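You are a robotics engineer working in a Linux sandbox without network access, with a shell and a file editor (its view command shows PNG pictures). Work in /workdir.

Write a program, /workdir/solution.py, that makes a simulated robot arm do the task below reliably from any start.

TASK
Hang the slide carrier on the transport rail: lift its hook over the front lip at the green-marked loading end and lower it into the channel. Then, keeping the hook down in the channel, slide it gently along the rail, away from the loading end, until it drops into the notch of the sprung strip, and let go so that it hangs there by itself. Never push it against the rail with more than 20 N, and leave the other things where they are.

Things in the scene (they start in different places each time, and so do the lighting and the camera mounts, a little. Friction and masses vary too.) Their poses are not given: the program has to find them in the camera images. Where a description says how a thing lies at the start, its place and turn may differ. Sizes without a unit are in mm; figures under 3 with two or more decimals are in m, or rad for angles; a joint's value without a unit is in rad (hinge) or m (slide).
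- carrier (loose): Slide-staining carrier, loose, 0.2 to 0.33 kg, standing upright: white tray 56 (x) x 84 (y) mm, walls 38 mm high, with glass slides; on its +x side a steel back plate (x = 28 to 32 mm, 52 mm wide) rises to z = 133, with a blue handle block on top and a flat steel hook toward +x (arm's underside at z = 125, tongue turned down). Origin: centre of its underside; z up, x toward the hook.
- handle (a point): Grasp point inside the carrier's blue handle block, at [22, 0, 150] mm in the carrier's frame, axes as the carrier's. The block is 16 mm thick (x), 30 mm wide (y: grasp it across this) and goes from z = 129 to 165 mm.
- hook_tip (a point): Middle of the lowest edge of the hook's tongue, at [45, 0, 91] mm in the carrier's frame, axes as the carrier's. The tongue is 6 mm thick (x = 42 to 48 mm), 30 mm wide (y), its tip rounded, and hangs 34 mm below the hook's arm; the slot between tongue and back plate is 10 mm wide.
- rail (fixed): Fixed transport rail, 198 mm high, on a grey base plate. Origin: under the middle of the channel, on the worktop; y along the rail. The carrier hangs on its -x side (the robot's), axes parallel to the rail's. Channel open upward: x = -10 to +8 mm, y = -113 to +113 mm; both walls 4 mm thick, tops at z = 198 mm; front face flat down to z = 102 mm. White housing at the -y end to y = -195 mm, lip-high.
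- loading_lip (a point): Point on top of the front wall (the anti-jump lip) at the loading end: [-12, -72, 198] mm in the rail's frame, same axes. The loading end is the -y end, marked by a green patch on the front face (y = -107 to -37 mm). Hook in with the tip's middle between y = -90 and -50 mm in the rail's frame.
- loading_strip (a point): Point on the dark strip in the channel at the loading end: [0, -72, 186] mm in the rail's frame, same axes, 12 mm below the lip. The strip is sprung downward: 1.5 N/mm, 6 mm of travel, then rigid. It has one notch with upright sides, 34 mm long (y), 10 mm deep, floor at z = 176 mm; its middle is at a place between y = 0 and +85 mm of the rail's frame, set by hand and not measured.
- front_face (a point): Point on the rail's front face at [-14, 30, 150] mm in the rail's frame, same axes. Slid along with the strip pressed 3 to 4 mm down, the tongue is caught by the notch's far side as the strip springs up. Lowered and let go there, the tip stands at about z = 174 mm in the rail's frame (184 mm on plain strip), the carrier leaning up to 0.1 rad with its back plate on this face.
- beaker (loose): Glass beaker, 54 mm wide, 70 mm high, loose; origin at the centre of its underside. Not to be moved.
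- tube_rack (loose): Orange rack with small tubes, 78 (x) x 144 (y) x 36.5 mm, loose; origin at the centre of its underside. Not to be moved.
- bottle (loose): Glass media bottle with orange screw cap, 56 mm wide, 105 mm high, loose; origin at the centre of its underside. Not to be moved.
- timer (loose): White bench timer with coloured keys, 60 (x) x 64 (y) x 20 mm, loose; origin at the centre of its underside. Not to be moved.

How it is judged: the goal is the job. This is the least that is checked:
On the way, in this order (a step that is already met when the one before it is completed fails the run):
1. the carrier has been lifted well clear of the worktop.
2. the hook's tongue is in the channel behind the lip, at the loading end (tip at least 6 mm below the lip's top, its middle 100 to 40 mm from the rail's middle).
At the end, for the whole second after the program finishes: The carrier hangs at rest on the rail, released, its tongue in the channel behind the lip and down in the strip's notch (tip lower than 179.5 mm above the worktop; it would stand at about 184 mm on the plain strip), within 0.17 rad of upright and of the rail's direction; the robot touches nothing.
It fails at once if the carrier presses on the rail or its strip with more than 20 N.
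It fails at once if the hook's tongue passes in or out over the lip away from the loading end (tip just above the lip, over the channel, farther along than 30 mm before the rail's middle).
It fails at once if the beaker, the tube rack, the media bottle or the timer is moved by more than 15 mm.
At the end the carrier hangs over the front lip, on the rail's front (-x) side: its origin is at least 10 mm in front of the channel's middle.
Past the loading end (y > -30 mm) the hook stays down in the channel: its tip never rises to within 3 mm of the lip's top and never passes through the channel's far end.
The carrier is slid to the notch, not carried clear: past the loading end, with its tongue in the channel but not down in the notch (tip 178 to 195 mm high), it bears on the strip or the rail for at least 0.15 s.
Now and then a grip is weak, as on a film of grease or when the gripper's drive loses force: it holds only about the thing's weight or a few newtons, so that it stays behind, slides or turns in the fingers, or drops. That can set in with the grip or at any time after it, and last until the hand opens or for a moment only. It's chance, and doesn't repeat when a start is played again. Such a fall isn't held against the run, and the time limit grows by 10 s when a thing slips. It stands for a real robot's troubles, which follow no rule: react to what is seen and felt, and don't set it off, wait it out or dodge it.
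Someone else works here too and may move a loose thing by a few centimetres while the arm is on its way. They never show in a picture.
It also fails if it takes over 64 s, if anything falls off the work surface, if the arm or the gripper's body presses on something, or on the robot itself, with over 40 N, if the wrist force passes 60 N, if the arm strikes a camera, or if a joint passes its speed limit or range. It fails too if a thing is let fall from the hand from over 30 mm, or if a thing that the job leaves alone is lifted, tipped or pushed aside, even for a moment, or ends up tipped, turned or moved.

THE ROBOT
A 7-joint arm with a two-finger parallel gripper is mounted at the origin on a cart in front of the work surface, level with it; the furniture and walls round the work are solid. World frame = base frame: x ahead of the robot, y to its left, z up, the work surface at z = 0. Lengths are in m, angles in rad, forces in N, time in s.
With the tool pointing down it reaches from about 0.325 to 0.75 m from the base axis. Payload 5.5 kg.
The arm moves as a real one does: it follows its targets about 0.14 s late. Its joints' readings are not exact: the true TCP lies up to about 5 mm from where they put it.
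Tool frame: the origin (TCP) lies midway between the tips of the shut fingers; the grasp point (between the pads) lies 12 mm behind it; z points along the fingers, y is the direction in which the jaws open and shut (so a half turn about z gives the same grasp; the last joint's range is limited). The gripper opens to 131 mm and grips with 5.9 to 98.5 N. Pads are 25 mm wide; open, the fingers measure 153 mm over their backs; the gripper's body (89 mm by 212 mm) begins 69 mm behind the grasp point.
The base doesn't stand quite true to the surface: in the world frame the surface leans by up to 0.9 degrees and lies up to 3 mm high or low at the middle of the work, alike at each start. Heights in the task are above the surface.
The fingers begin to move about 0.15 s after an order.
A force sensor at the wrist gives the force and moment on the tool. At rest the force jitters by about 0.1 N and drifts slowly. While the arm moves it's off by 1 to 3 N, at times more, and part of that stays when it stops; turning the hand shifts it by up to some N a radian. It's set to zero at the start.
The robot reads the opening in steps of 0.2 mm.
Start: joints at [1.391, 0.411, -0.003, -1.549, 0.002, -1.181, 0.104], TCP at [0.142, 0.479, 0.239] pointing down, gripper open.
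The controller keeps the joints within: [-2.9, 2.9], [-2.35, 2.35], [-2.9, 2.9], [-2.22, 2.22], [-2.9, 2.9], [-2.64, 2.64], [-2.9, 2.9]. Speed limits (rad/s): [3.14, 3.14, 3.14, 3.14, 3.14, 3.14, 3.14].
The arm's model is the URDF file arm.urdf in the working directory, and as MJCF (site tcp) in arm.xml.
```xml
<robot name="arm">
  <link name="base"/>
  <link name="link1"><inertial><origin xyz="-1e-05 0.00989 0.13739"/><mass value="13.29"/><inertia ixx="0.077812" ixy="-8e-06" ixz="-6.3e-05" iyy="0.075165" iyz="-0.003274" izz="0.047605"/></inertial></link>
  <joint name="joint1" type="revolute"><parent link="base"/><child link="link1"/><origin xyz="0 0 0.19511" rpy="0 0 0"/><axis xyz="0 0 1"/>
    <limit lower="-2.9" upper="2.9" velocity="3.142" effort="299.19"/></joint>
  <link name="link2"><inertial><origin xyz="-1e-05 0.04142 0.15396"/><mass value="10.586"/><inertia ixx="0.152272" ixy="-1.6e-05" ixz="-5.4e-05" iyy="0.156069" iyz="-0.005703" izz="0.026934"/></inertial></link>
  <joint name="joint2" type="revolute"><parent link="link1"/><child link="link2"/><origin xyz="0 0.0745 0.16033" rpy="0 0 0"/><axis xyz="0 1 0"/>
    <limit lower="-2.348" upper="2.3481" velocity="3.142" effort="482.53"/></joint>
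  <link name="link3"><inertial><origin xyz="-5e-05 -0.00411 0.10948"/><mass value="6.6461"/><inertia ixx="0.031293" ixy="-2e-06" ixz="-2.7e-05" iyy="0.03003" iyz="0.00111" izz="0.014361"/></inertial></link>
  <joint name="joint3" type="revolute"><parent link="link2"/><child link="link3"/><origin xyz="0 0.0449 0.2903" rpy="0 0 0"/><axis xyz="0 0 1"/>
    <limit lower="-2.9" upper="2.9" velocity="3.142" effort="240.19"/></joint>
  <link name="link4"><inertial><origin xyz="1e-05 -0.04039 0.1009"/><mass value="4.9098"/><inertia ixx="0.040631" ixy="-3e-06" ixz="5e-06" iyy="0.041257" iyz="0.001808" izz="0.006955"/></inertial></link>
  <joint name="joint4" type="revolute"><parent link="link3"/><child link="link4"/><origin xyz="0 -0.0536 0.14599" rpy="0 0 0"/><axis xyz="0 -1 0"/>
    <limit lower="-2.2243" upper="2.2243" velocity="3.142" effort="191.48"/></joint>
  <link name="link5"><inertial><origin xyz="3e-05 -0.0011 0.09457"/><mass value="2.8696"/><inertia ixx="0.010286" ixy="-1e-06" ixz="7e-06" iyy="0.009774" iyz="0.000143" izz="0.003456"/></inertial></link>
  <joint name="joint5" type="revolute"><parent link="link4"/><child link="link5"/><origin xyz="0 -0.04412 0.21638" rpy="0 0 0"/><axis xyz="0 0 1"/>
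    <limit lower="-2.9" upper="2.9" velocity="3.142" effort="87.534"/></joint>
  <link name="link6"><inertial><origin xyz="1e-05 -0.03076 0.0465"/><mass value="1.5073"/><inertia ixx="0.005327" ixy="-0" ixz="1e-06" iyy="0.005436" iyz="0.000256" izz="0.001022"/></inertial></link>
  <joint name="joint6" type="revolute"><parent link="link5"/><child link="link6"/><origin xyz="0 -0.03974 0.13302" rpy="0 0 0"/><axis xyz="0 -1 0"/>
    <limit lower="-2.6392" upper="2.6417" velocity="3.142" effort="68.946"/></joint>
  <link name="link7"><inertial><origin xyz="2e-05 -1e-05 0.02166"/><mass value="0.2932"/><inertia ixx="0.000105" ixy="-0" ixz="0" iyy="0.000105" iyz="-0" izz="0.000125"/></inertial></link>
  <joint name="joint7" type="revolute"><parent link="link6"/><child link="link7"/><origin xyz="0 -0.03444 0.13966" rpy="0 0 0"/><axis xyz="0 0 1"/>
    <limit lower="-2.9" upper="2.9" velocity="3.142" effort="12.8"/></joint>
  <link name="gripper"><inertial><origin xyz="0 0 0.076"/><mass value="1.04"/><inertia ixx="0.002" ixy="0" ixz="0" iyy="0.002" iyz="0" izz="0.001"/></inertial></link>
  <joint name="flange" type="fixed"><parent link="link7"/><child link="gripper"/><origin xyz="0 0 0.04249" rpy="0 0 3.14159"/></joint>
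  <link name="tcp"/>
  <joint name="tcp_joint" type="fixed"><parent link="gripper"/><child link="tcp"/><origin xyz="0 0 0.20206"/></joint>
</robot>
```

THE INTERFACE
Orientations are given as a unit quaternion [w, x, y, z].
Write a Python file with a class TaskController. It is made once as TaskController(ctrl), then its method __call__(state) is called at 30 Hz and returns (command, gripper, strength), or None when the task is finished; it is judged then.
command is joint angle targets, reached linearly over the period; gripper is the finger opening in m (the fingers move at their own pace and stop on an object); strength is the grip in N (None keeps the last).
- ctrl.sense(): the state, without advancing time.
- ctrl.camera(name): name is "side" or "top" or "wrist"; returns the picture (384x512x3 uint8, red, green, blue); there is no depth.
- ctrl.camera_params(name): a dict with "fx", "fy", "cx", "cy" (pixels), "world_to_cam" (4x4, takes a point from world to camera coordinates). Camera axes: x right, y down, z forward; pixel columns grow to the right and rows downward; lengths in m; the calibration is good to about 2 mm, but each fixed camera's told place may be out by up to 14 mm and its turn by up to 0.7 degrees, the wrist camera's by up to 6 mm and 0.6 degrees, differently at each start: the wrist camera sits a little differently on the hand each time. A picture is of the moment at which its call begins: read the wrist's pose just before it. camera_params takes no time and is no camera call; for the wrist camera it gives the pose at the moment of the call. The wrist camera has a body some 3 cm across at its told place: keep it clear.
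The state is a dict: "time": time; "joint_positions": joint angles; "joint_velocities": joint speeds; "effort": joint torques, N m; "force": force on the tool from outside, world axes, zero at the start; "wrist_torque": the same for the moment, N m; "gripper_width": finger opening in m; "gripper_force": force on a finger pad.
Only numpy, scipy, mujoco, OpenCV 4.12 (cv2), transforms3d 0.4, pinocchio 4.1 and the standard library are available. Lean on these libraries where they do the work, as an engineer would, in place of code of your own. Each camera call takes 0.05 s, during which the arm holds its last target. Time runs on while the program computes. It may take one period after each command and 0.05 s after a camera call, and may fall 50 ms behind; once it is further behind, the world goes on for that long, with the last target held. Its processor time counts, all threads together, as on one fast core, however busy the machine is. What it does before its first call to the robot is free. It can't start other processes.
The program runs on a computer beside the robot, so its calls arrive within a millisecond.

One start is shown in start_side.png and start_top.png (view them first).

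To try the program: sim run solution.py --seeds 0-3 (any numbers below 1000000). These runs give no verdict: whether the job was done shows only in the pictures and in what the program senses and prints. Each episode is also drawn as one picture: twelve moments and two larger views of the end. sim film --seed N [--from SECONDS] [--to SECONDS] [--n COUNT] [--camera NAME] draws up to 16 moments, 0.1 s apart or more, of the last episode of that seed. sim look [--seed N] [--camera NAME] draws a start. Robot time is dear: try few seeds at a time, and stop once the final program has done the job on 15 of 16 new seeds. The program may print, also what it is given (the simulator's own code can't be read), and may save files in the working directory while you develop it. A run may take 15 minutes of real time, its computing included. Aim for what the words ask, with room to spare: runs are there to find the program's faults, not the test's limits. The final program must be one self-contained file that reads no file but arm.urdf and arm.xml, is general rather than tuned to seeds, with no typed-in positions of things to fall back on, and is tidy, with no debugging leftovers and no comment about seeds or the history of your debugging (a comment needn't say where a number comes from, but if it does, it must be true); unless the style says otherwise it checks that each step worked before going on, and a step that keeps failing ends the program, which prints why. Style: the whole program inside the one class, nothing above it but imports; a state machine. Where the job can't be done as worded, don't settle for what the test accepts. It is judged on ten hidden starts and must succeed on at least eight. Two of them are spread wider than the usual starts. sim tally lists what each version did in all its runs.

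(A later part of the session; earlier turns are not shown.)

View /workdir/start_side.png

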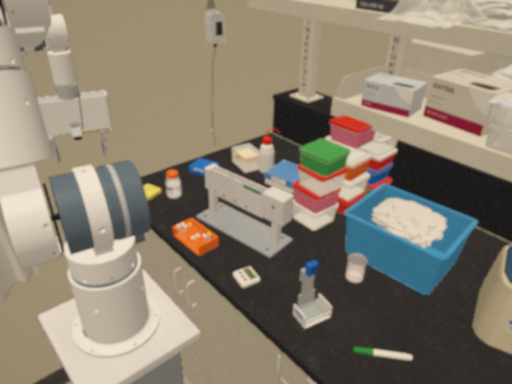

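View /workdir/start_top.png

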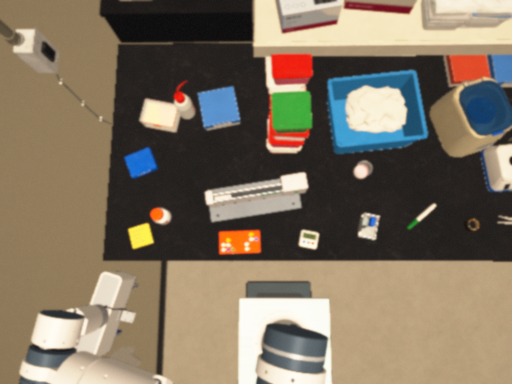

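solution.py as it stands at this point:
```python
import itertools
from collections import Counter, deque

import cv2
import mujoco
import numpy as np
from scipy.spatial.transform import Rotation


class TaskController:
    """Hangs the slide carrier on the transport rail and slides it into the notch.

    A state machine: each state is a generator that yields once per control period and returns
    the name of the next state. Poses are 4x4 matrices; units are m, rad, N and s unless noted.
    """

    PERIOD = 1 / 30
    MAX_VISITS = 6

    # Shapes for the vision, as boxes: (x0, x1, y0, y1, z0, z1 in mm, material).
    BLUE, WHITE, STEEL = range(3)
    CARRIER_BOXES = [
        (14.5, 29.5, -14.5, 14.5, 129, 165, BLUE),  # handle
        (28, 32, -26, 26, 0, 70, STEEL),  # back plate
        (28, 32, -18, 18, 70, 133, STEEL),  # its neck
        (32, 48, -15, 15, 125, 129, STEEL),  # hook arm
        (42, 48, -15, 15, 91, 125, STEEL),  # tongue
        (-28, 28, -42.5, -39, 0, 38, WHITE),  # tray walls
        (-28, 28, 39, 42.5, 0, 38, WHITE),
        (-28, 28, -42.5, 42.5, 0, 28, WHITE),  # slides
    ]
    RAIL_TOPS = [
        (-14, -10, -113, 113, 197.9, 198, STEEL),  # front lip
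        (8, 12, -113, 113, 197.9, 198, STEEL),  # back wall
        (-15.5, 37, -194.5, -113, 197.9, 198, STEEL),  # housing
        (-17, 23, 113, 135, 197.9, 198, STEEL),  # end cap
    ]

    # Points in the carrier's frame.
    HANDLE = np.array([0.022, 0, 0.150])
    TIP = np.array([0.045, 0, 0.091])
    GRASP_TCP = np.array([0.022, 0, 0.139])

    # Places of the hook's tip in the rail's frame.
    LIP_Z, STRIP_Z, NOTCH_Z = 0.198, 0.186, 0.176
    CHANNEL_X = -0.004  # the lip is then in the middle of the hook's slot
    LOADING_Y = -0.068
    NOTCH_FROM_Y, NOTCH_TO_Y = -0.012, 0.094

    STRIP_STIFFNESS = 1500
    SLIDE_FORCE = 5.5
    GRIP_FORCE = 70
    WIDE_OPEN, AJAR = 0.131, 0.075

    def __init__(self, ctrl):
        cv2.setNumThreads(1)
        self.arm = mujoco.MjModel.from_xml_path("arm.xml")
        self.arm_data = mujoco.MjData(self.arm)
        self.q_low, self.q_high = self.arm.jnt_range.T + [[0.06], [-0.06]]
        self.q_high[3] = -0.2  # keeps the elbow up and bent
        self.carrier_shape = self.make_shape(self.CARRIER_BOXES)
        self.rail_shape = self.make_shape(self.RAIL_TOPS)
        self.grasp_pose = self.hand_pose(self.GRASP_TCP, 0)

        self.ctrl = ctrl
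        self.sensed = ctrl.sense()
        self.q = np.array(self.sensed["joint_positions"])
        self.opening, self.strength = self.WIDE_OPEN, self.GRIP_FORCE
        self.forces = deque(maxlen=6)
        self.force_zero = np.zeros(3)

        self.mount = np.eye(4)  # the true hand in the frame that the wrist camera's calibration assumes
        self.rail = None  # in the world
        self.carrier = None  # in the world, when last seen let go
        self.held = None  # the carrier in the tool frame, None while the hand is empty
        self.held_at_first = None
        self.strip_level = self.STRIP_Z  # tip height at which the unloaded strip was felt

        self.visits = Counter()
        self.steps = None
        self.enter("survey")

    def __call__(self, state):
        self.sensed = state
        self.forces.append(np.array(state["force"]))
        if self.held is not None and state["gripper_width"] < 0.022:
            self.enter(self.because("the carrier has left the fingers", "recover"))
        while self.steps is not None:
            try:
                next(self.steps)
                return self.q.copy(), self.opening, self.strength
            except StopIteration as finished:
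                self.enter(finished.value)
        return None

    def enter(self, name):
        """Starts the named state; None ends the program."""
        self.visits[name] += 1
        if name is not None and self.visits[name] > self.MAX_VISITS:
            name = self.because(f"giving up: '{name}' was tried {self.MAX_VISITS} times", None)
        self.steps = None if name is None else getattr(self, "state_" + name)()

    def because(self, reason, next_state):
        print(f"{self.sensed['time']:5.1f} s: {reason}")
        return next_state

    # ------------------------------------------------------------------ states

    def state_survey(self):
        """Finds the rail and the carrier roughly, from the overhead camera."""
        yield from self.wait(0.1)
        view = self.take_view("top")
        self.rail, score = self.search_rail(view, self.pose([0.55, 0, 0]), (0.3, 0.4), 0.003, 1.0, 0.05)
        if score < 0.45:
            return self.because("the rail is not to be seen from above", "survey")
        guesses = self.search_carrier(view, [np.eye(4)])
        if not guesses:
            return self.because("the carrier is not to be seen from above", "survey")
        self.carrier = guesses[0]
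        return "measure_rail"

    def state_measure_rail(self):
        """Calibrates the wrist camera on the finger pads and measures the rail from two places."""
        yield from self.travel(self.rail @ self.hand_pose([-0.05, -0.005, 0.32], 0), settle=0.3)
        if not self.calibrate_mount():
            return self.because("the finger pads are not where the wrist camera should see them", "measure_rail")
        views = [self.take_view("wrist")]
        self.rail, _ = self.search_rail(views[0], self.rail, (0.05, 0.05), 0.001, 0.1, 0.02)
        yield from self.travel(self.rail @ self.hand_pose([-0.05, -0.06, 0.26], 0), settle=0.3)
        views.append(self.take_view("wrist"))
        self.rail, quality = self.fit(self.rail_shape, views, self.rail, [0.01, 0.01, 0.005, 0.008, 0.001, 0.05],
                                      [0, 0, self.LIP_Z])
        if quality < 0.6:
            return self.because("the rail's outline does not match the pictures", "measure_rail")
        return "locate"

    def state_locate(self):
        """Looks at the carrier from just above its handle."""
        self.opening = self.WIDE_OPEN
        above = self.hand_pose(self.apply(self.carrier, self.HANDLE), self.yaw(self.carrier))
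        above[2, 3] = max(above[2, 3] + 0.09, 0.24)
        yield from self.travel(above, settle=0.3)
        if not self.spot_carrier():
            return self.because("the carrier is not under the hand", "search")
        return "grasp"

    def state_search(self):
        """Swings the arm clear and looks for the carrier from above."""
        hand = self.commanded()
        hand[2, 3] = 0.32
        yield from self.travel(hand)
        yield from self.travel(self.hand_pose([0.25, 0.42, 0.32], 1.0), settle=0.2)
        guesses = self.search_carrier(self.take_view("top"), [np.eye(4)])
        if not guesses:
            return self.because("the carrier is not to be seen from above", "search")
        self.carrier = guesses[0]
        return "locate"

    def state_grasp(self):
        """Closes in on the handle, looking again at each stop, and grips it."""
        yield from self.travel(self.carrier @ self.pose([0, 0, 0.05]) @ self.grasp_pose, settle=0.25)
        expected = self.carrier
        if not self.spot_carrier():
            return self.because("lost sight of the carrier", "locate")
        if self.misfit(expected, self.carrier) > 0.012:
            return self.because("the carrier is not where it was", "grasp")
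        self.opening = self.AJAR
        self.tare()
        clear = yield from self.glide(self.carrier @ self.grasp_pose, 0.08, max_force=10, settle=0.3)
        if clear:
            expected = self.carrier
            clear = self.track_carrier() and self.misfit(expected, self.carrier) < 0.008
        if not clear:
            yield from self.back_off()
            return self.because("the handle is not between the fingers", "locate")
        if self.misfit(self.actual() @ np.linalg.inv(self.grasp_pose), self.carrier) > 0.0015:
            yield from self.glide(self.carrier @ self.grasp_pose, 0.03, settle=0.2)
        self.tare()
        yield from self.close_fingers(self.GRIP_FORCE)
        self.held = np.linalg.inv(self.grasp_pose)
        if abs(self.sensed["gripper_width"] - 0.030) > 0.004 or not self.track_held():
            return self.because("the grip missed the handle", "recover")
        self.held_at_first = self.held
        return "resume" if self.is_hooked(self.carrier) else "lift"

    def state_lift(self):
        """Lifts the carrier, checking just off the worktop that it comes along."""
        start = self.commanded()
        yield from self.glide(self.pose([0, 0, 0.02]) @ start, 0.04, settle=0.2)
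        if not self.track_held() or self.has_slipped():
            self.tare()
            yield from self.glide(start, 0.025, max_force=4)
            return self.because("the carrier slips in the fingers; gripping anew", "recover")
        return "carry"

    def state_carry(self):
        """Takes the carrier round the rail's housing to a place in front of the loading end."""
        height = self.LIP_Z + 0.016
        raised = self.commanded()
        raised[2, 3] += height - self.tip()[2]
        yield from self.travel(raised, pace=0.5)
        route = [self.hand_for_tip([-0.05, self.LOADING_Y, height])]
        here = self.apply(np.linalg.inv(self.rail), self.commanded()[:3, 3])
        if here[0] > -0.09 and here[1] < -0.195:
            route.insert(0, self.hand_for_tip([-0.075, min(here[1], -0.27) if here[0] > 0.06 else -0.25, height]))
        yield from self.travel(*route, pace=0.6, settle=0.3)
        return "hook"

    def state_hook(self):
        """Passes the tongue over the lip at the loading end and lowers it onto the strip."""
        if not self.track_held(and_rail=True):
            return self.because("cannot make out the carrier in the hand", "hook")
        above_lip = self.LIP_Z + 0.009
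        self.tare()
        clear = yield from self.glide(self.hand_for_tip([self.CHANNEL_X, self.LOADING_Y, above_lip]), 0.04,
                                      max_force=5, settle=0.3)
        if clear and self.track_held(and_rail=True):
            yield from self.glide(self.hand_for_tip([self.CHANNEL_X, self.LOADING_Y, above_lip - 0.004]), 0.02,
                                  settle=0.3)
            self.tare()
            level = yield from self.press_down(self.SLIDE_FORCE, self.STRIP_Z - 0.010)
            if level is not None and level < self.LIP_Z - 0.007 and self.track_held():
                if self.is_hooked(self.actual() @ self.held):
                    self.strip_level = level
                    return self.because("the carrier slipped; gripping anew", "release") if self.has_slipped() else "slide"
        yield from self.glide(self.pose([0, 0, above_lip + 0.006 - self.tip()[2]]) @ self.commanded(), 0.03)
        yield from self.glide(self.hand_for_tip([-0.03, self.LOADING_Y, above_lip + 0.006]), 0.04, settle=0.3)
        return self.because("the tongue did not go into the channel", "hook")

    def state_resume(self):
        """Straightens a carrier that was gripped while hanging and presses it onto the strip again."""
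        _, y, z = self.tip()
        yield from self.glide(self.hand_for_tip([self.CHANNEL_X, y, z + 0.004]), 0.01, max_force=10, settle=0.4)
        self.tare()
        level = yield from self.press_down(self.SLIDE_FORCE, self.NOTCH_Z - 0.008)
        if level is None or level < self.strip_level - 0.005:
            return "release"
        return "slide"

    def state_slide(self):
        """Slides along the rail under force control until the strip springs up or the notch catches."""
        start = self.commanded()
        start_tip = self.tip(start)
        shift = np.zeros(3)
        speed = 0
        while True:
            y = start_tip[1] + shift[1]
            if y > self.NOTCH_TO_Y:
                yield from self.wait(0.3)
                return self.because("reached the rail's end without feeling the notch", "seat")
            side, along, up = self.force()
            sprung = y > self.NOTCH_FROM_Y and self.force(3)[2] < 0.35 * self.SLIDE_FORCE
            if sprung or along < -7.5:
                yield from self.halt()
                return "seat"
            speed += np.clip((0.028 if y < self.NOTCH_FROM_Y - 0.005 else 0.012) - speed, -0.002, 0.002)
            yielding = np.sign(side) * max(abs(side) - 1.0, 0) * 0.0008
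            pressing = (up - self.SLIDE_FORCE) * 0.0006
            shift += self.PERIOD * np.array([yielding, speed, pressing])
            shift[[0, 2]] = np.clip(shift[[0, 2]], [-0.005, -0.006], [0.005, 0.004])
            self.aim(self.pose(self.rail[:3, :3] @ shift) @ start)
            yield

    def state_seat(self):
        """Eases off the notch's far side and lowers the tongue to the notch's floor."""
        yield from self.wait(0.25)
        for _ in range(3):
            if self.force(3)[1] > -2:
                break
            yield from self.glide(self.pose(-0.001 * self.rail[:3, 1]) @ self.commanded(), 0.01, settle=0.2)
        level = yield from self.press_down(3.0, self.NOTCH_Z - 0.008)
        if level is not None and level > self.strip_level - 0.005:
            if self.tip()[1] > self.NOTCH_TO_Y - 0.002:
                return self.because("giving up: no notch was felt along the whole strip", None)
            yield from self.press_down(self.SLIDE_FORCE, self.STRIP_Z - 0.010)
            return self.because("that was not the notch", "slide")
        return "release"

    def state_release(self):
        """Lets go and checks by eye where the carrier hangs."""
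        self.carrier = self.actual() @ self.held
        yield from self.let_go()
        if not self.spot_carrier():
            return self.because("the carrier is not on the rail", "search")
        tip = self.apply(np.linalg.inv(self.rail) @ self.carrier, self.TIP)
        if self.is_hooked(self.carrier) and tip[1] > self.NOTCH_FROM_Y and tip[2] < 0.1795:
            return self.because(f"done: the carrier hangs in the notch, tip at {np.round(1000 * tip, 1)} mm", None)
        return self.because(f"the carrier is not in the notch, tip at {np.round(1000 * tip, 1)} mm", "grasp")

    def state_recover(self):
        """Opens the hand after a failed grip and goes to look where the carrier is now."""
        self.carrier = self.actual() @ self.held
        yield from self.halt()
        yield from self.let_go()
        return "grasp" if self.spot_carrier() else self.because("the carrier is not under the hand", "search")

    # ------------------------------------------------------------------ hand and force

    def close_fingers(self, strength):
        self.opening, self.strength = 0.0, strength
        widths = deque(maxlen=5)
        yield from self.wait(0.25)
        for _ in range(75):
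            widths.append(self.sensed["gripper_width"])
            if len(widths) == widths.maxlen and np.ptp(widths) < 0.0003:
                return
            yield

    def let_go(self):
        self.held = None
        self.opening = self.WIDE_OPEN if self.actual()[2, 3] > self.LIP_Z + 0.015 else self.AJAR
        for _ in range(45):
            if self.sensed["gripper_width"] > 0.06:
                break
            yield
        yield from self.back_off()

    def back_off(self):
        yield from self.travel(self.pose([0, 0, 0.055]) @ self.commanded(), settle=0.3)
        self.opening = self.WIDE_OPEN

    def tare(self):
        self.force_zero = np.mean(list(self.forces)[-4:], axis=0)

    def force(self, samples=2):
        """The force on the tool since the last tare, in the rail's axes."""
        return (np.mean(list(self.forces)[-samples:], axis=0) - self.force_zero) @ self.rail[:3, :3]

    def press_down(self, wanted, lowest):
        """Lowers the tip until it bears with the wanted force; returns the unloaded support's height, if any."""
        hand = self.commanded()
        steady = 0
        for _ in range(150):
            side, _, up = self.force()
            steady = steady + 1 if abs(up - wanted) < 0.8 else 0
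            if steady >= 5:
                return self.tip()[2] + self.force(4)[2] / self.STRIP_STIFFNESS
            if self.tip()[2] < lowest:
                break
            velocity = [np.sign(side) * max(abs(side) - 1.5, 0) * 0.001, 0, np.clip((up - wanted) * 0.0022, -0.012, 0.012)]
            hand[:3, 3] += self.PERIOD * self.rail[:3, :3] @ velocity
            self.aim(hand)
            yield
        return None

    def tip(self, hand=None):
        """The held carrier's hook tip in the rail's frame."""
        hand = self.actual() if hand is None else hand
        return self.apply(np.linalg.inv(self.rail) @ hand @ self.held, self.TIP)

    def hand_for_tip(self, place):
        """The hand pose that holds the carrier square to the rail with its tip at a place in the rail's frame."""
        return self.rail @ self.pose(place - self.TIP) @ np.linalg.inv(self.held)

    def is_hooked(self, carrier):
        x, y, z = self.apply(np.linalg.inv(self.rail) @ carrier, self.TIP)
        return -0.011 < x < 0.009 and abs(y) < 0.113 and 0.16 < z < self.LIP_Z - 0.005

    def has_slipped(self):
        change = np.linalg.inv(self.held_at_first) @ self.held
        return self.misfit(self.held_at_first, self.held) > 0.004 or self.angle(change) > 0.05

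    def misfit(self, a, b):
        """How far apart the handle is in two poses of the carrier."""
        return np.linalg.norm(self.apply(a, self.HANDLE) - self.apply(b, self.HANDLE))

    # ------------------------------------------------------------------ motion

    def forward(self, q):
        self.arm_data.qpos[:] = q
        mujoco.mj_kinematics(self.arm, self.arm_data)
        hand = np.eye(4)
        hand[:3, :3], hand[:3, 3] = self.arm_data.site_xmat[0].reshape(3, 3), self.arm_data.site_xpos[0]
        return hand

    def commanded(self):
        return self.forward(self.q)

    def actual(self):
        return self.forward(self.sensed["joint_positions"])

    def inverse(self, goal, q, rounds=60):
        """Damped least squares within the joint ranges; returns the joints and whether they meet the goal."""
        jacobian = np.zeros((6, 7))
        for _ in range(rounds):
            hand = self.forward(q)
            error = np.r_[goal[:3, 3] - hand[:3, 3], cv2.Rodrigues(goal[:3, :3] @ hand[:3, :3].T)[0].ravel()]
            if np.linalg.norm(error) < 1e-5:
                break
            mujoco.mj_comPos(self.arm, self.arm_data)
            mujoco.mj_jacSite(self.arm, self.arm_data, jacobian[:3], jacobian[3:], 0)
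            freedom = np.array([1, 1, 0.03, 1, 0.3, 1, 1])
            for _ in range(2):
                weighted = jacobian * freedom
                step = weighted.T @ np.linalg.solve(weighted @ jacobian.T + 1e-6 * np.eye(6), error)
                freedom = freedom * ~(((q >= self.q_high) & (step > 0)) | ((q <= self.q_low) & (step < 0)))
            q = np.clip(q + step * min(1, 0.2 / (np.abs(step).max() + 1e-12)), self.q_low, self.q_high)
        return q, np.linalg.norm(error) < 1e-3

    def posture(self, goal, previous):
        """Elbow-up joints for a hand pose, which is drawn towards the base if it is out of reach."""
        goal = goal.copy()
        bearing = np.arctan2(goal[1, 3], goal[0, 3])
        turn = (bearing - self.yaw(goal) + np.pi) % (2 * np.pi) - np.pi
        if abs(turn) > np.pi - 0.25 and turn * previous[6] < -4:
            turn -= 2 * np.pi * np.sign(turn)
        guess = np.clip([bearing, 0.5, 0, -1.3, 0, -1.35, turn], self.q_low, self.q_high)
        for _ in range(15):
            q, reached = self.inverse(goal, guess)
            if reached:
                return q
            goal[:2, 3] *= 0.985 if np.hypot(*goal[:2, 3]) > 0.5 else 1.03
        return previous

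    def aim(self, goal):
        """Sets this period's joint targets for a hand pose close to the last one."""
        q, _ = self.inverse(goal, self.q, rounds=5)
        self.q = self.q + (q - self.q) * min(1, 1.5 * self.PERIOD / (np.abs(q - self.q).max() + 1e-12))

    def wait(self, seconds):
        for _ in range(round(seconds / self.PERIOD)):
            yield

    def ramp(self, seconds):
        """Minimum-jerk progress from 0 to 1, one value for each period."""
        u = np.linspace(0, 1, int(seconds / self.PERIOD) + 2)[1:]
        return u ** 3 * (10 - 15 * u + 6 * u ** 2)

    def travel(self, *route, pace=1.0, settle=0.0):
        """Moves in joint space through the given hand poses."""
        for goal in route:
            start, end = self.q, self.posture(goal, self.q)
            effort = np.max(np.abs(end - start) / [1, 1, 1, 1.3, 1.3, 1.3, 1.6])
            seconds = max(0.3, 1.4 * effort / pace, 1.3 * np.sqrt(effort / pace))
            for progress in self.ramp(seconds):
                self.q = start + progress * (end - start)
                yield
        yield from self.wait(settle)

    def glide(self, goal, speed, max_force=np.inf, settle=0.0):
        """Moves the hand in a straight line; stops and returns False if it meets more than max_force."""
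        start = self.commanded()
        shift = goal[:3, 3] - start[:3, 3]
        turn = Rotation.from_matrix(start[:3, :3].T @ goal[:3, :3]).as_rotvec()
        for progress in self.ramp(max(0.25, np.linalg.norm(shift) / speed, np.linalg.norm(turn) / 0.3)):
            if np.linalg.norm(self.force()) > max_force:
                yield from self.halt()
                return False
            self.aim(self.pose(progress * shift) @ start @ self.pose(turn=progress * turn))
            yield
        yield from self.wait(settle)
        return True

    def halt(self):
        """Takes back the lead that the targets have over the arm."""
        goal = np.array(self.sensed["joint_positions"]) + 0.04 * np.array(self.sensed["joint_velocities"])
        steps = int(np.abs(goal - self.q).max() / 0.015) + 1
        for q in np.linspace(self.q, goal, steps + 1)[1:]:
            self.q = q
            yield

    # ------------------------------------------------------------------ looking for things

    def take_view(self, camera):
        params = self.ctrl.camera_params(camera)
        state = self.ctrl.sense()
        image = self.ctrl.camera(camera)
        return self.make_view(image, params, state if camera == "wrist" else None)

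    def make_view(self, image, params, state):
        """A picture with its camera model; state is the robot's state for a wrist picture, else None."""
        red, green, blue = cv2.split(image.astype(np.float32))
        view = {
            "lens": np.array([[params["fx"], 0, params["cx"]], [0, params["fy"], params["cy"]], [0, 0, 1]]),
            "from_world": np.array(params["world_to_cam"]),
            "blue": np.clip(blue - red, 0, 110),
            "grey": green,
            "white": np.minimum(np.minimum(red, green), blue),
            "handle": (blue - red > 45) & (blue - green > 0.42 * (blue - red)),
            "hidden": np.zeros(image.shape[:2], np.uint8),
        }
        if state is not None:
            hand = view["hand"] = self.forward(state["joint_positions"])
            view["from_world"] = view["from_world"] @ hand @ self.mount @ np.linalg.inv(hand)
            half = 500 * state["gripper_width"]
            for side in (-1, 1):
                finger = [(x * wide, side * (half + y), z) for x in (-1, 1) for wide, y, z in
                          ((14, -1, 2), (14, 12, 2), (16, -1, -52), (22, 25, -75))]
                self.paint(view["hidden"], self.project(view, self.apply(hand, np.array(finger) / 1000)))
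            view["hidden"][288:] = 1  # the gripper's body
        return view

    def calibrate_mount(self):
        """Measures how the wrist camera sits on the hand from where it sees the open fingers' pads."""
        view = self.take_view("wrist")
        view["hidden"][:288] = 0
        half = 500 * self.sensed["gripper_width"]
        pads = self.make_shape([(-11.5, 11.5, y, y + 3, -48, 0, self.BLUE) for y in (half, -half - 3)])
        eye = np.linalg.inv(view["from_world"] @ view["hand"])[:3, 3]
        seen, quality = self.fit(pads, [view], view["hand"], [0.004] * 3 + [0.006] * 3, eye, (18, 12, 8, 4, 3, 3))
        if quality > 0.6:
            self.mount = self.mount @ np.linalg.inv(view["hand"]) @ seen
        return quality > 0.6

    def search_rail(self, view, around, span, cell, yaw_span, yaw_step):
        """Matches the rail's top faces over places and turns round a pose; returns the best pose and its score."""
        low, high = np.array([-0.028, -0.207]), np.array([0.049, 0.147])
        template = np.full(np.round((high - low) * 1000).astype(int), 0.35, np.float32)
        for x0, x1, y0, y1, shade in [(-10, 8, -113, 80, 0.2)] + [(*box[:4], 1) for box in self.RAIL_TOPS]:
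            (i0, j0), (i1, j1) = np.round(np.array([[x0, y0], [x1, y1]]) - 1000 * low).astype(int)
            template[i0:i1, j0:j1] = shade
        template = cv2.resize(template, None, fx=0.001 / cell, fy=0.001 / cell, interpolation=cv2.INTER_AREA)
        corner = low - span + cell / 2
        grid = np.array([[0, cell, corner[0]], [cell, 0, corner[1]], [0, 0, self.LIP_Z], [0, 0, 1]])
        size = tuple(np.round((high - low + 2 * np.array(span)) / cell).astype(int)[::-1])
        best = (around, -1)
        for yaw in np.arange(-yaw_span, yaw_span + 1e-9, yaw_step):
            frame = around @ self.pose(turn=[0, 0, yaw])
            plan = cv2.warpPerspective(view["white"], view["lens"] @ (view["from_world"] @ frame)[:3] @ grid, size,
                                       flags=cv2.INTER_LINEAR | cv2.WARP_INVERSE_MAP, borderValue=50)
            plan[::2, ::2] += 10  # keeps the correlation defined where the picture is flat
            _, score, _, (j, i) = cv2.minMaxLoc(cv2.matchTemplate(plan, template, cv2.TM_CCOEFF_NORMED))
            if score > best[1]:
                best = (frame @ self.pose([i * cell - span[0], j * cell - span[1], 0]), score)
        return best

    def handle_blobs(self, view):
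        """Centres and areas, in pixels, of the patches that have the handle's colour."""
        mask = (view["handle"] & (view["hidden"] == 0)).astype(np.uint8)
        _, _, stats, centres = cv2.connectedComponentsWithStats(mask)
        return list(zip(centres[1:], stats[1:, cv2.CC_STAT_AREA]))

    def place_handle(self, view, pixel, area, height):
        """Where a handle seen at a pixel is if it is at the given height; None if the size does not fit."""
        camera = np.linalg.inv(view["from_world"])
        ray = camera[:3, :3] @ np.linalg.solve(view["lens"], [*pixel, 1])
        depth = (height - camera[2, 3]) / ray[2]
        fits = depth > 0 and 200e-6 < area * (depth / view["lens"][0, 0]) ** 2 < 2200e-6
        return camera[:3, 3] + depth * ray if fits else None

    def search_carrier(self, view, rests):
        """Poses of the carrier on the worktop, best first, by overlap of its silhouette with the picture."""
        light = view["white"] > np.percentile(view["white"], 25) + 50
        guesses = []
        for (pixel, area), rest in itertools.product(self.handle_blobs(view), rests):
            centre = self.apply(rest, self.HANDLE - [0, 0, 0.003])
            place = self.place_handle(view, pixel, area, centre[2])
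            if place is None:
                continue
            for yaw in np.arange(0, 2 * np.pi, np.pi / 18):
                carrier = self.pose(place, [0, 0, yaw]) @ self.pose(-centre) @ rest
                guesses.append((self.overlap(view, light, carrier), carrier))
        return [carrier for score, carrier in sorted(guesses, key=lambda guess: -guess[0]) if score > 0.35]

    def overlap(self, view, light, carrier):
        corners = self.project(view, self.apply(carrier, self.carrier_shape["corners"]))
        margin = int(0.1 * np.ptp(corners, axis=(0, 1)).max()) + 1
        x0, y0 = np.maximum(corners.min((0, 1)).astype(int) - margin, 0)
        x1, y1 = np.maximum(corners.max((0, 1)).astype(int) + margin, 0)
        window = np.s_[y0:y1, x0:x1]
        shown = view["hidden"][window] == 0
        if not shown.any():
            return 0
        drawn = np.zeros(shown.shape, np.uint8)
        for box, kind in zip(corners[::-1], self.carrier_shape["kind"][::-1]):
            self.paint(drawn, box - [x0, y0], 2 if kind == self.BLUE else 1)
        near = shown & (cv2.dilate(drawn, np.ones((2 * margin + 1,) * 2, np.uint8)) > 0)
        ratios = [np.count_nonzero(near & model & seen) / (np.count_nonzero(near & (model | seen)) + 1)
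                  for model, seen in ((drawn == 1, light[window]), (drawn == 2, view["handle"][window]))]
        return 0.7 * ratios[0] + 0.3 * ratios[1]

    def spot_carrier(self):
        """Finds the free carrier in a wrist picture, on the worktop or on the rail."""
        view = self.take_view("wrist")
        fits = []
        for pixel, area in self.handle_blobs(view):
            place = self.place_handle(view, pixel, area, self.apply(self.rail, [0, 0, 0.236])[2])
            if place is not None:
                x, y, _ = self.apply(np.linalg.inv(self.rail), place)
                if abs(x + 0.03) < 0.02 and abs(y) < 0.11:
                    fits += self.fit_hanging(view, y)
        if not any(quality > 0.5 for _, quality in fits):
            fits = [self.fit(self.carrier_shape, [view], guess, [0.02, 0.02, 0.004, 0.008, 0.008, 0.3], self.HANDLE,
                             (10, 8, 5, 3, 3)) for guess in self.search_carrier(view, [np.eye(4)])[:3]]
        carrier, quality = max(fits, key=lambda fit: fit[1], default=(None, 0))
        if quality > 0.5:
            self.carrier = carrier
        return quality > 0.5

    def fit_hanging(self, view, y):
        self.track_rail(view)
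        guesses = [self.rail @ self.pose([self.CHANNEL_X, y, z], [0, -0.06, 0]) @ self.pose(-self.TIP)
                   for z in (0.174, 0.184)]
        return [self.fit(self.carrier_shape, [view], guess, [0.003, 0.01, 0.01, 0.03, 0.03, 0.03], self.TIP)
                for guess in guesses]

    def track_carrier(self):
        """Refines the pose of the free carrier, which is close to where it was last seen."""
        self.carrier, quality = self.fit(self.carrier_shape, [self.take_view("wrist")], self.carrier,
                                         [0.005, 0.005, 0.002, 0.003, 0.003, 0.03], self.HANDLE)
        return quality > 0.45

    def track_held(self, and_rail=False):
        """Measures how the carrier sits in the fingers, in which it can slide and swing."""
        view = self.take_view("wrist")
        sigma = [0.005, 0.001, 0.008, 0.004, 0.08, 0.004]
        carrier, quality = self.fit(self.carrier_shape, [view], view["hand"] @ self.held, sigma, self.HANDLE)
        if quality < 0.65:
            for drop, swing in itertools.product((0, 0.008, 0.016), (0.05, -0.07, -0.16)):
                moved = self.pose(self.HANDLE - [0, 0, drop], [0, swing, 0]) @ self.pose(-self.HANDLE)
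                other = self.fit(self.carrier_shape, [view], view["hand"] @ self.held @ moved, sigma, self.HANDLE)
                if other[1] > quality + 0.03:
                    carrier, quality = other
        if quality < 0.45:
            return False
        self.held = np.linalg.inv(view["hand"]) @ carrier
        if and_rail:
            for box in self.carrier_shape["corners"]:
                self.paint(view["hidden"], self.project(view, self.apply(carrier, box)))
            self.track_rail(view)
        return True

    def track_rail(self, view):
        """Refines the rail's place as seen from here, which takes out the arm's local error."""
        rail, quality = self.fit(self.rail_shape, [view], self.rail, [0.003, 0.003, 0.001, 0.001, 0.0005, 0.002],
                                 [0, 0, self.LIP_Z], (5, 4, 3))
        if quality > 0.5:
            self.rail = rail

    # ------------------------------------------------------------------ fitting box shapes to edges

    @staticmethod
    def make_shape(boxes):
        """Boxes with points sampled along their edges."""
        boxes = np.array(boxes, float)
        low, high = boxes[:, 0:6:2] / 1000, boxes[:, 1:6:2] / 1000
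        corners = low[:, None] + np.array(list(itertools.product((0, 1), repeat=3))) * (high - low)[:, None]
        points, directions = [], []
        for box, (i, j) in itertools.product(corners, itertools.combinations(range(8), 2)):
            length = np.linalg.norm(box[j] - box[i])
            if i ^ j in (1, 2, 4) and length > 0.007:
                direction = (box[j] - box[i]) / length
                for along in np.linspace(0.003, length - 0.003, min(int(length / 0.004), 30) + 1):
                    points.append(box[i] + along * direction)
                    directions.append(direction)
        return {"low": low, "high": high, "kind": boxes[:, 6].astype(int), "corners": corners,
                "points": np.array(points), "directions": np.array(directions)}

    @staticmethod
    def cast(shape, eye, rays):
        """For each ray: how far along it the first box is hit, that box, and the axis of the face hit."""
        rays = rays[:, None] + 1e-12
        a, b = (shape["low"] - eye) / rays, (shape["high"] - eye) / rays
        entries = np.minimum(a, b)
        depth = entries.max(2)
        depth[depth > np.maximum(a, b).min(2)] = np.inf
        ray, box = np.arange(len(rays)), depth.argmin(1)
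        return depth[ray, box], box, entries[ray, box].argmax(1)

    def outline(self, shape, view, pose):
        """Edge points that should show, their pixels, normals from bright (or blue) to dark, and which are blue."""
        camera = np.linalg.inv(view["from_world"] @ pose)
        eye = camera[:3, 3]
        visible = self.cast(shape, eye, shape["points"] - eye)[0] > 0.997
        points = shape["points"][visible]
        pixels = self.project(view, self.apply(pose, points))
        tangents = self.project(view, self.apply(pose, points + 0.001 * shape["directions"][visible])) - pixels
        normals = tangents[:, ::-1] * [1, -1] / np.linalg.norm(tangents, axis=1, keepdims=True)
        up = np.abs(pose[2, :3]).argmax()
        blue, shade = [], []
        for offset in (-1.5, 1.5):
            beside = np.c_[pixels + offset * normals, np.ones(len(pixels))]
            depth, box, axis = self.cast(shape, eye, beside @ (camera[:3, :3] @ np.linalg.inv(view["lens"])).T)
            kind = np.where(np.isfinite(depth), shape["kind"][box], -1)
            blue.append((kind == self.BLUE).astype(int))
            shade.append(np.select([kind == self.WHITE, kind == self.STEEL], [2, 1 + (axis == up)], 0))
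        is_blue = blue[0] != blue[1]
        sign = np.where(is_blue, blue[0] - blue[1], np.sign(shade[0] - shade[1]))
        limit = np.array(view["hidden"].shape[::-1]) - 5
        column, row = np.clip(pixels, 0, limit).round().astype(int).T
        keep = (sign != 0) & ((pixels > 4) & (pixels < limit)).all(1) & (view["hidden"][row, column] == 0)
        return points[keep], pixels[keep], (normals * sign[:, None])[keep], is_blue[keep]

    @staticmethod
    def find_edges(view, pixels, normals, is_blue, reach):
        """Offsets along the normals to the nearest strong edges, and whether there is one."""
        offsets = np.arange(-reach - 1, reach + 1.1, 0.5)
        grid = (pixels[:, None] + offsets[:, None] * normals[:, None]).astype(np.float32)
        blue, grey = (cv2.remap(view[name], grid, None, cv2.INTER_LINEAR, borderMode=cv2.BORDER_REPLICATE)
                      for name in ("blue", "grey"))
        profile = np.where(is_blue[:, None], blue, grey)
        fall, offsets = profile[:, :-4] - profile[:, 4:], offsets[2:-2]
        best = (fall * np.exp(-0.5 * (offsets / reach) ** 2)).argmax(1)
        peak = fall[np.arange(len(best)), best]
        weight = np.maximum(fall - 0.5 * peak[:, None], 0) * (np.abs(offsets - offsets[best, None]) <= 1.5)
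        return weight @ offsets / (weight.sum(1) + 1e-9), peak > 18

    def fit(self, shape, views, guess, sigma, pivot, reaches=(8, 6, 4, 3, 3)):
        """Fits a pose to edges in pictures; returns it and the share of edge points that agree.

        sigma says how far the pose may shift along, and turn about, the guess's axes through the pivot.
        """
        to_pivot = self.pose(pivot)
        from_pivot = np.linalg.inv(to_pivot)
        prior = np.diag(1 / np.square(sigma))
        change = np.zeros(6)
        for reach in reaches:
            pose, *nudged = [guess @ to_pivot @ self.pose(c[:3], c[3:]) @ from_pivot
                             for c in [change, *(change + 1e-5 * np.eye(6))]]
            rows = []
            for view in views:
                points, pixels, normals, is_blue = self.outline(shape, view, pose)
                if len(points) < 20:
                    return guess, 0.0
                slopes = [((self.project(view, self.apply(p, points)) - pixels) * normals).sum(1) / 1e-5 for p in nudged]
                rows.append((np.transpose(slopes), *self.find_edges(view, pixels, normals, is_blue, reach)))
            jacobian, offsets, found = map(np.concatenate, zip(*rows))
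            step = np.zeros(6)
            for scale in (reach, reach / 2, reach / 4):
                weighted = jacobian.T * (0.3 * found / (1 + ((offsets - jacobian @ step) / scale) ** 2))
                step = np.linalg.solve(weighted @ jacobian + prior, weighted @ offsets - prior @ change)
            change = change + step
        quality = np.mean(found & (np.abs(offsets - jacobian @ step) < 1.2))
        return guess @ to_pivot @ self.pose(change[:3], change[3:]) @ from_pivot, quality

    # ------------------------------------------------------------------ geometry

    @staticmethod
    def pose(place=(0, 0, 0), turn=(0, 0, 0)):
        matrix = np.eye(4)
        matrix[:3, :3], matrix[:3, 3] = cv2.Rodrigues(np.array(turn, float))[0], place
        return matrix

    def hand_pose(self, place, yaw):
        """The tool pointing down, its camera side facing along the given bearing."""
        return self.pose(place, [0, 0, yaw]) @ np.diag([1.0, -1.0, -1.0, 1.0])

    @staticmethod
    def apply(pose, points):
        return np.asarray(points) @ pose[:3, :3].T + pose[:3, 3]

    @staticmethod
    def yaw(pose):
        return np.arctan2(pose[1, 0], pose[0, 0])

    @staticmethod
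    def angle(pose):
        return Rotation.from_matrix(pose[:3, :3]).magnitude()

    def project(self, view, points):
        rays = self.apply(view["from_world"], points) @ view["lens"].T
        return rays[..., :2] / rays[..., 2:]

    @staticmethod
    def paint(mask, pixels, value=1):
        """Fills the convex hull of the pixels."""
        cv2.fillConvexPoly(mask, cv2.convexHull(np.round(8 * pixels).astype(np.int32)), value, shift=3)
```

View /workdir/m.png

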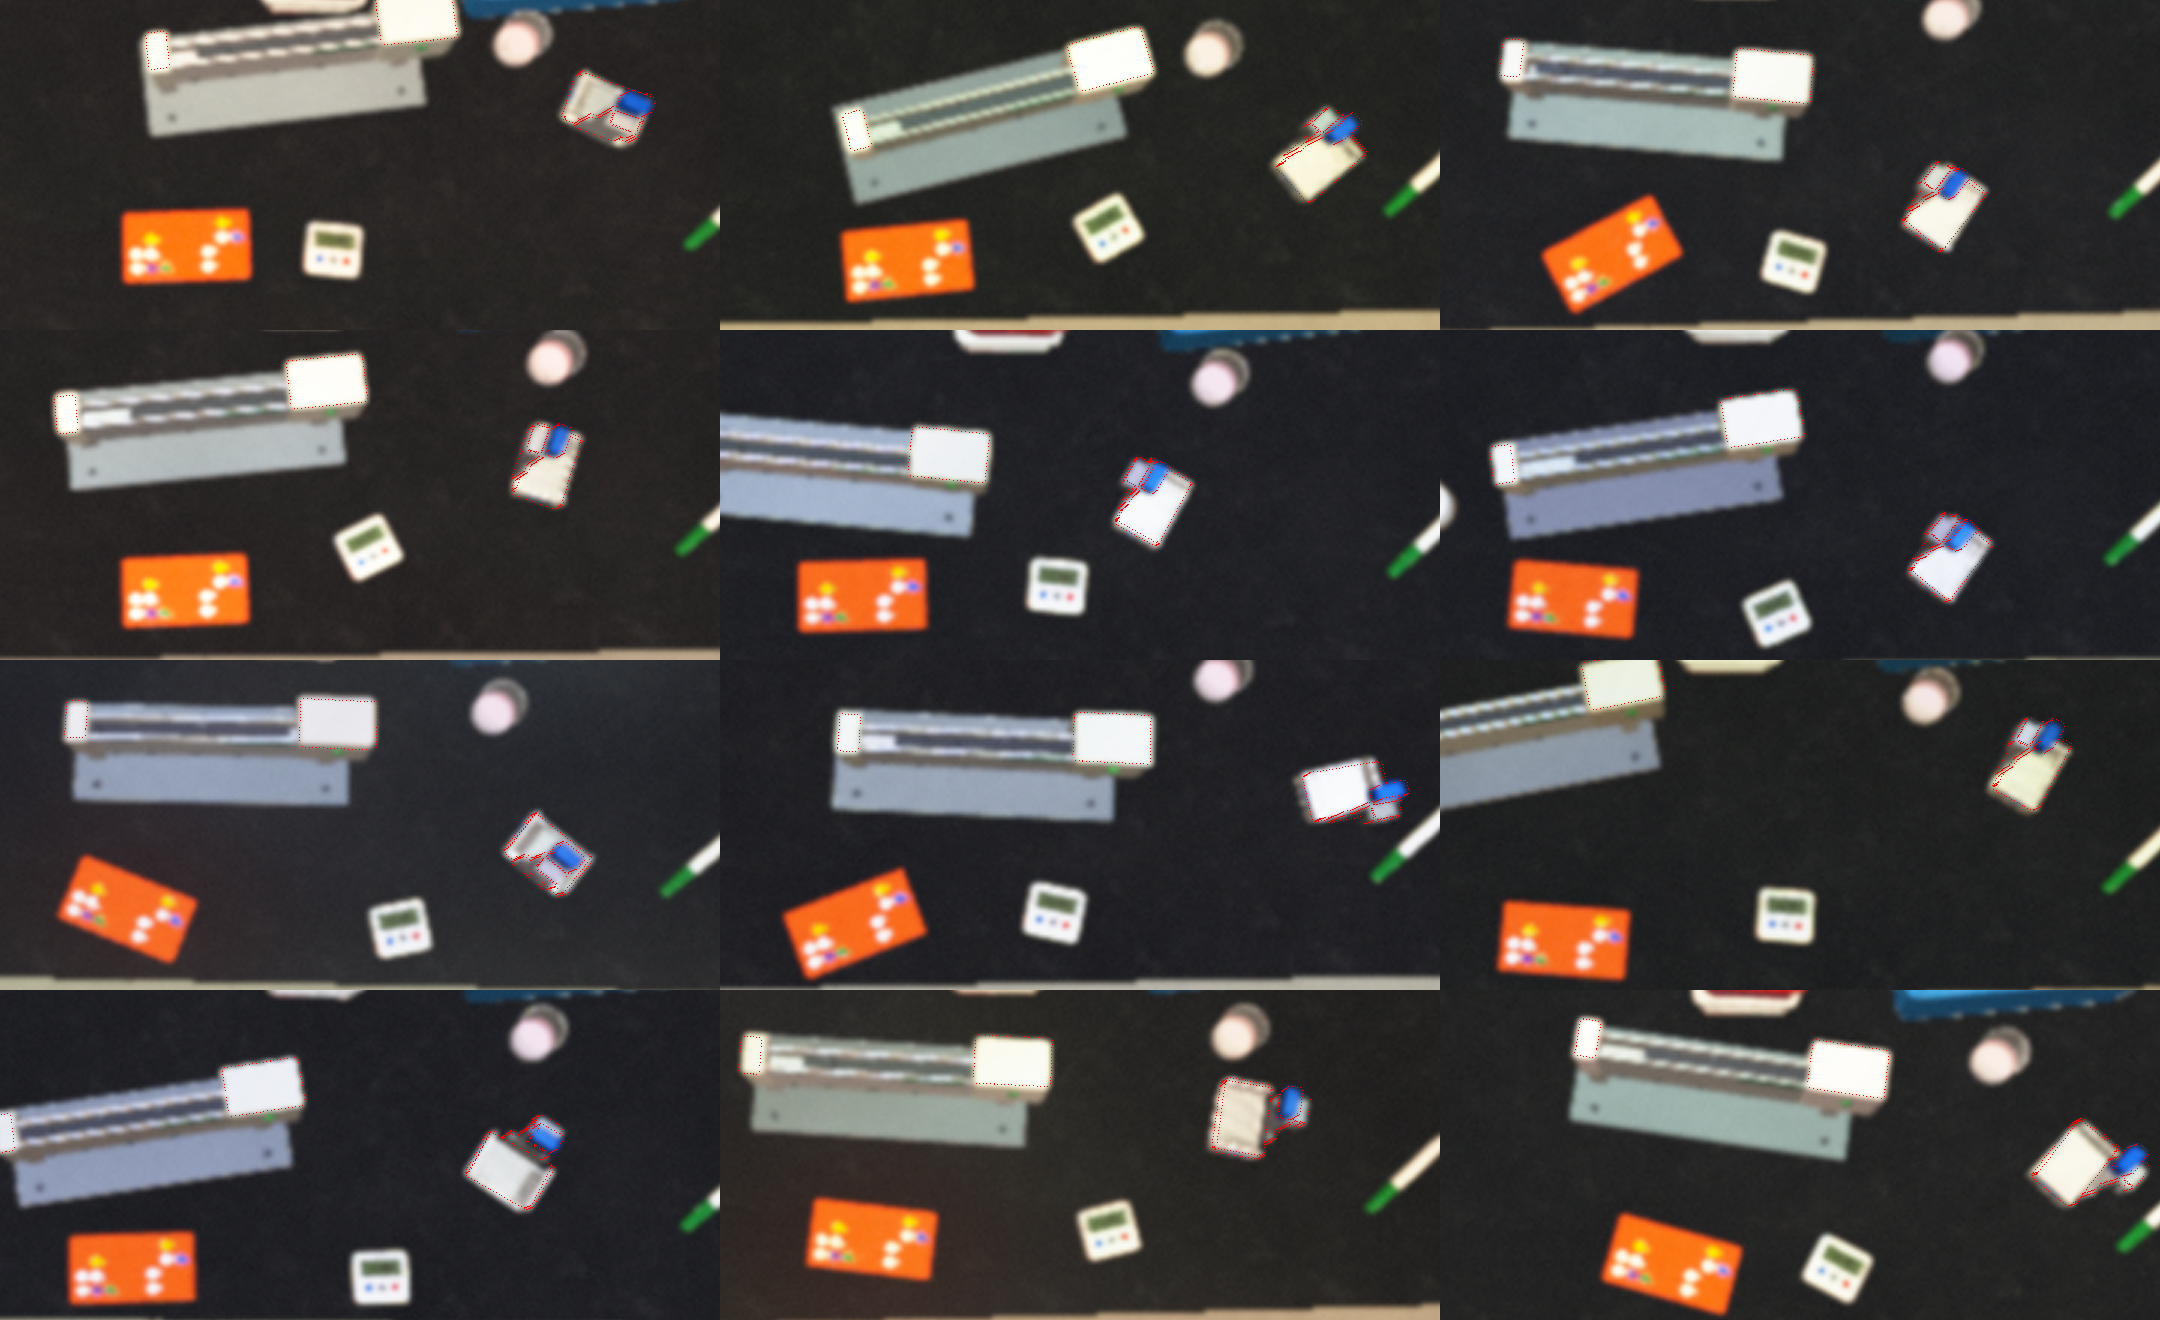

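```bash
cd /workdir; python3 - <<'E'
s=open('solution.py').read()
a=s.index('        goal = goal.copy()\n        bearing');b=s.index('    def aim(')
s=s[:a]+'''        goal = goal.copy()
        bearing = np.arctan2(goal[1, 3], goal[0, 3])
        turns = bearing - self.yaw(goal) + 2 * np.pi * np.arange(-1, 2)
        guesses = [np.clip([bearing, 0.5, 0, -1.3, 0, -1.35, turn], self.q_low, self.q_high)
                   for turn in turns if abs(turn) < np.pi + 0.3]
        for _ in range(15):
            solutions = [q for q, reached in (self.inverse(goal, guess, 25) for guess in guesses) if reached]
            if solutions:
                return min(solutions, key=lambda q: abs(q[2]) + abs(q[4]) + 0.12 * abs(q[6] - previous[6]))
            goal[:2, 3] *= 0.985 if np.hypot(*goal[:2, 3]) > 0.5 else 1.03
        return previous

'''+s[b:]
s=s.replace("[[0.06], [-0.06]]","[[0.04], [-0.04]]").replace("def inverse(self, goal, q, rounds=60)","def inverse(self, goal, q, rounds)")
open('solution.py','w').write(s)
E
cat > dev/go.sh <<'E'
cd /workdir; cat solution.py dev/wrap.py $2 > dev/run.py; sim run dev/run.py --seeds $1
E
bash dev/go.sh 0-1
```

```text
seed 0: ran (35.87 s, 0.18 s of it while the program computed)
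  peaks (forces smoothed over 0.04 s; joint_speed as a share of its limit): {'wrist_N': 7.32, 'joint_speed': 0.68}
  printed:
    [0.0] -> survey 
    [0.1] -> measure_rail 
    [3.0] -> locate 
    [6.0] -> grasp 
    [8.5] -> lift tip [-124.6 -373.3   94. ] F [-0.1 -0.   0.3] held [ 22.2  -0.  150.2   0.    0.1   0. ] lvl 186.0
    [9.3] -> carry tip [-123.6 -371.1  112.9] F [-0.  -0.1 -3.2] held [ 22.3  -0.1 150.3   0.    0.1   0. ] lvl 186.0
    [14.8] -> hook tip [-50.1 -68.2 214. ] F [ 1.6 -0.7 -3.1] held [ 22.3  -0.1 150.3   0.    0.1   0. ] lvl 186.0
     19.7 s: the carrier slipped; gripping anew
    [19.7] -> release tip [ -7.4 -67.2 187.6] F [-2.6  1.2  5.4] held [ 25.2  -0.7 157.2   0.2   7.3   0.1] lvl 187.1
     20.9 s: the carrier is not in the notch, tip at [ -8.7 -66.4 181.6] mm
    [20.9] -> grasp 
    [23.1] -> resume tip [ -8.8 -67.  184.6] F [-0.1 -0.5  0.4] held [ 23.5  -0.1 154.2   0.1   1.9   0. ] lvl 187.1
    [25.3] -> slide tip [ -4.1 -67.5 184.8] F [-3.1  0.1  5.4] held [ 23.5  -0.1 154.2   0.1   1.9   0. ] lvl 187.1
    [31.1] -> seat tip [ -5.8  31.  182.3] F [ 1.9 -0.4  0.4] held [ 23.5  -0.1 154.2   0.1   1.9   0. ] lvl 187.1
    [33.5] -> release tip [ -5.5  31.5 175. ] F [1.3 0.3 2.7] held [ 23.5  -0.1 154.2   0.1   1.9   0. ] lvl 187.1
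     34.5 s: done: the carrier hangs in the notch, tip at [ -5.8  31.4 172.5] mm
    [34.5] -> None 
    tag 547248 q p1:0.91 r3:0.88 c4:0.92 c4:0.92 c4:0.92 c5:0.86 c5:0.86 c5:0.86 c6:0.87 c7:0.92 c8:0.89 c9:0.93 r9:0.78 c10:0.51 c10:0.58 c10:0.44 c10:0.45 c10:0.58 c10:0.44 c10:0.44 c10:0.58 c10:0.44 c10:0.44 r10:0.94 c11:0.42 c11:0.42 c11:0.31 c11:0.31 c11:0.44 c11:0.31 c11:0.31 c11:0.45 c11:0.30 c11:0.32 r12:0.90 c12:0.53 c12:0.55 r13:0.90 c13:0.54 c13:0.55 c14:0.50 c15:0.45 c15:0.43 c15:0.40 c15:0.40 c15:0.42 c15:0.40 c15:0.40 c15:0.44 c15:0.40 c15:0.40 r16:0.89 c16:0.53 c16:0.53
seed 1: ran (34.83 s, 0.51 s of it while the program computed)
  peaks (forces smoothed over 0.04 s; joint_speed as a share of its limit): {'wrist_N': 8.84, 'joint_speed': 0.57}
  printed:
    [0.0] -> survey 
    [0.1] -> measure_rail 
    [3.1] -> locate 
    [4.5] -> grasp 
    [6.8] -> lift tip [-100.5 -374.8   92.7] F [-0.  -0.3  0. ] held [ 21.4   0.2 150.5   0.    0.1  -0. ] lvl 186.0
    [7.6] -> carry tip [-100.9 -374.1  111.9] F [-0.2  0.  -3.1] held [ 21.4   0.3 150.6  -0.    0.1   0. ] lvl 186.0
    [10.2] -> hook tip [-49.6 -68.8 215.2] F [ 0.  -0.  -2.8] held [ 21.4   0.3 150.6  -0.    0.1   0. ] lvl 186.0
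     14.9 s: the carrier slipped; gripping anew
    [14.9] -> release tip [ -7.4 -67.6 188.5] F [-2.6 -0.4  5.3] held [ 24.8  -0.3 158.3   0.    7.5   0.1] lvl 187.7
     16.2 s: the carrier is not in the notch, tip at [ -6.8 -67.1 181.9] mm
    [16.2] -> grasp 
     18.4 s: the grip missed the handle
    [18.4] -> recover tip [ -8.3 -67.1 182.4] F [ 0.  -0.5  0.4] held [ 22.   0. 150.   0.   0.   0.] lvl 187.7
    [19.6] -> grasp 
     21.9 s: the grip missed the handle
    [21.9] -> recover tip [ -8.2 -66.9 181.8] F [-0.1 -0.   1.1] held [ 22.   0. 150.   0.   0.   0.] lvl 187.7
    [23.1] -> grasp 
     25.3 s: the grip missed the handle
    [25.3] -> recover tip [ -8.  -66.1 182.2] F [-0.1 -0.1  0.6] held [ 22.   0. 150.   0.   0.   0.] lvl 187.7
    [26.6] -> grasp 
     28.8 s: the grip missed the handle
    [28.8] -> recover tip [ -8.4 -66.1 182.3] F [-0.1 -0.2  0.3] held [ 22.   0. 150.   0.   0.   0.] lvl 187.7
    [30.0] -> grasp 
     32.2 s: the grip missed the handle
    [32.2] -> recover tip [ -8.2 -66.1 182. ] F [-0.3 -0.2  0.8] held [ 22.   0. 150.   0.   0.   0.] lvl 187.7
    [33.5] -> grasp 
     33.5 s: giving up: 'grasp' was tried 6 times
    tag 501878 q p1:0.88 r3:0.87 c4:0.94 c4:0.93 c4:0.94 c5:0.86 c5:0.86 c5:0.86 c6:0.84 c7:0.83 c8:0.83 c9:0.93 r9:0.86 c10:0.54 c10:0.57 c10:0.39 c10:0.39 c10:0.56 c10:0.39 c10:0.39 c10:0.54 c10:0.35 c10:0.20 r10:0.98 c11:0.46 c11:0.44 c11:0.42 c11:0.32 c11:0.42 c11:0.27 c11:0.28 c11:0.43 c11:0.17 c11:0.15 r12:0.88 c12:0.51 c12:0.51 r13:0.95 c13:0.58 c13:0.60 c14:0.48 c15:0.39 c15:0.41 c15:0.34 c15:0.34 c15:0.36 c15:0.27 c15:0.23 c15:0.35 c15:0.18 c15:0.18 r16:0.95 c16:0.56 c16:0.57 r17:0.94 c17:0.58 c17:0.57 c18:0.49 c19:0.38 c19:0.40 c19:0.33 c19:0.36 c19:0.35 c19:0.27 c19:0.27 c19:0.33 c19:0.21 c19:0.17 r20:0.95 c20:0.53 c20:0.53 r21:0.95 c21:0.58 c21:0.59 c22:0.49 c23:0.41 c23:0.43 c23:0.34 c23:0.36 c23:0.37 c23:0.29 c23:0.29 c23:0.37 c23:0.27 c23:0.29 r24:0.94 c24:0.56 c24:0.56 r25:0.94 c25:0.58 c25:0.60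 c26:0.48 c27:0.39 c27:0.40 c27:0.35 c27:0.35 c27:0.35 c27:0.33 c27:0.30 c27:0.38 c27:0.26 c27:0.30 r28:0.94 c28:0.54 c28:0.54 r29:0.94 c29:0.58 c29:0.59 c30:0.49 c31:0.39 c31:0.41 c31:0.33 c31:0.34 c31:0.36 c31:0.22 c31:0.22 c31:0.36 c31:0.21 c31:0.17 r32:0.94 c32:0.55 c32:0.55
seed 0 drawn, picture: /workdir/pics/film_6_0.png
seed 1 drawn, picture: /workdir/pics/film_6_1.png
2 run
```

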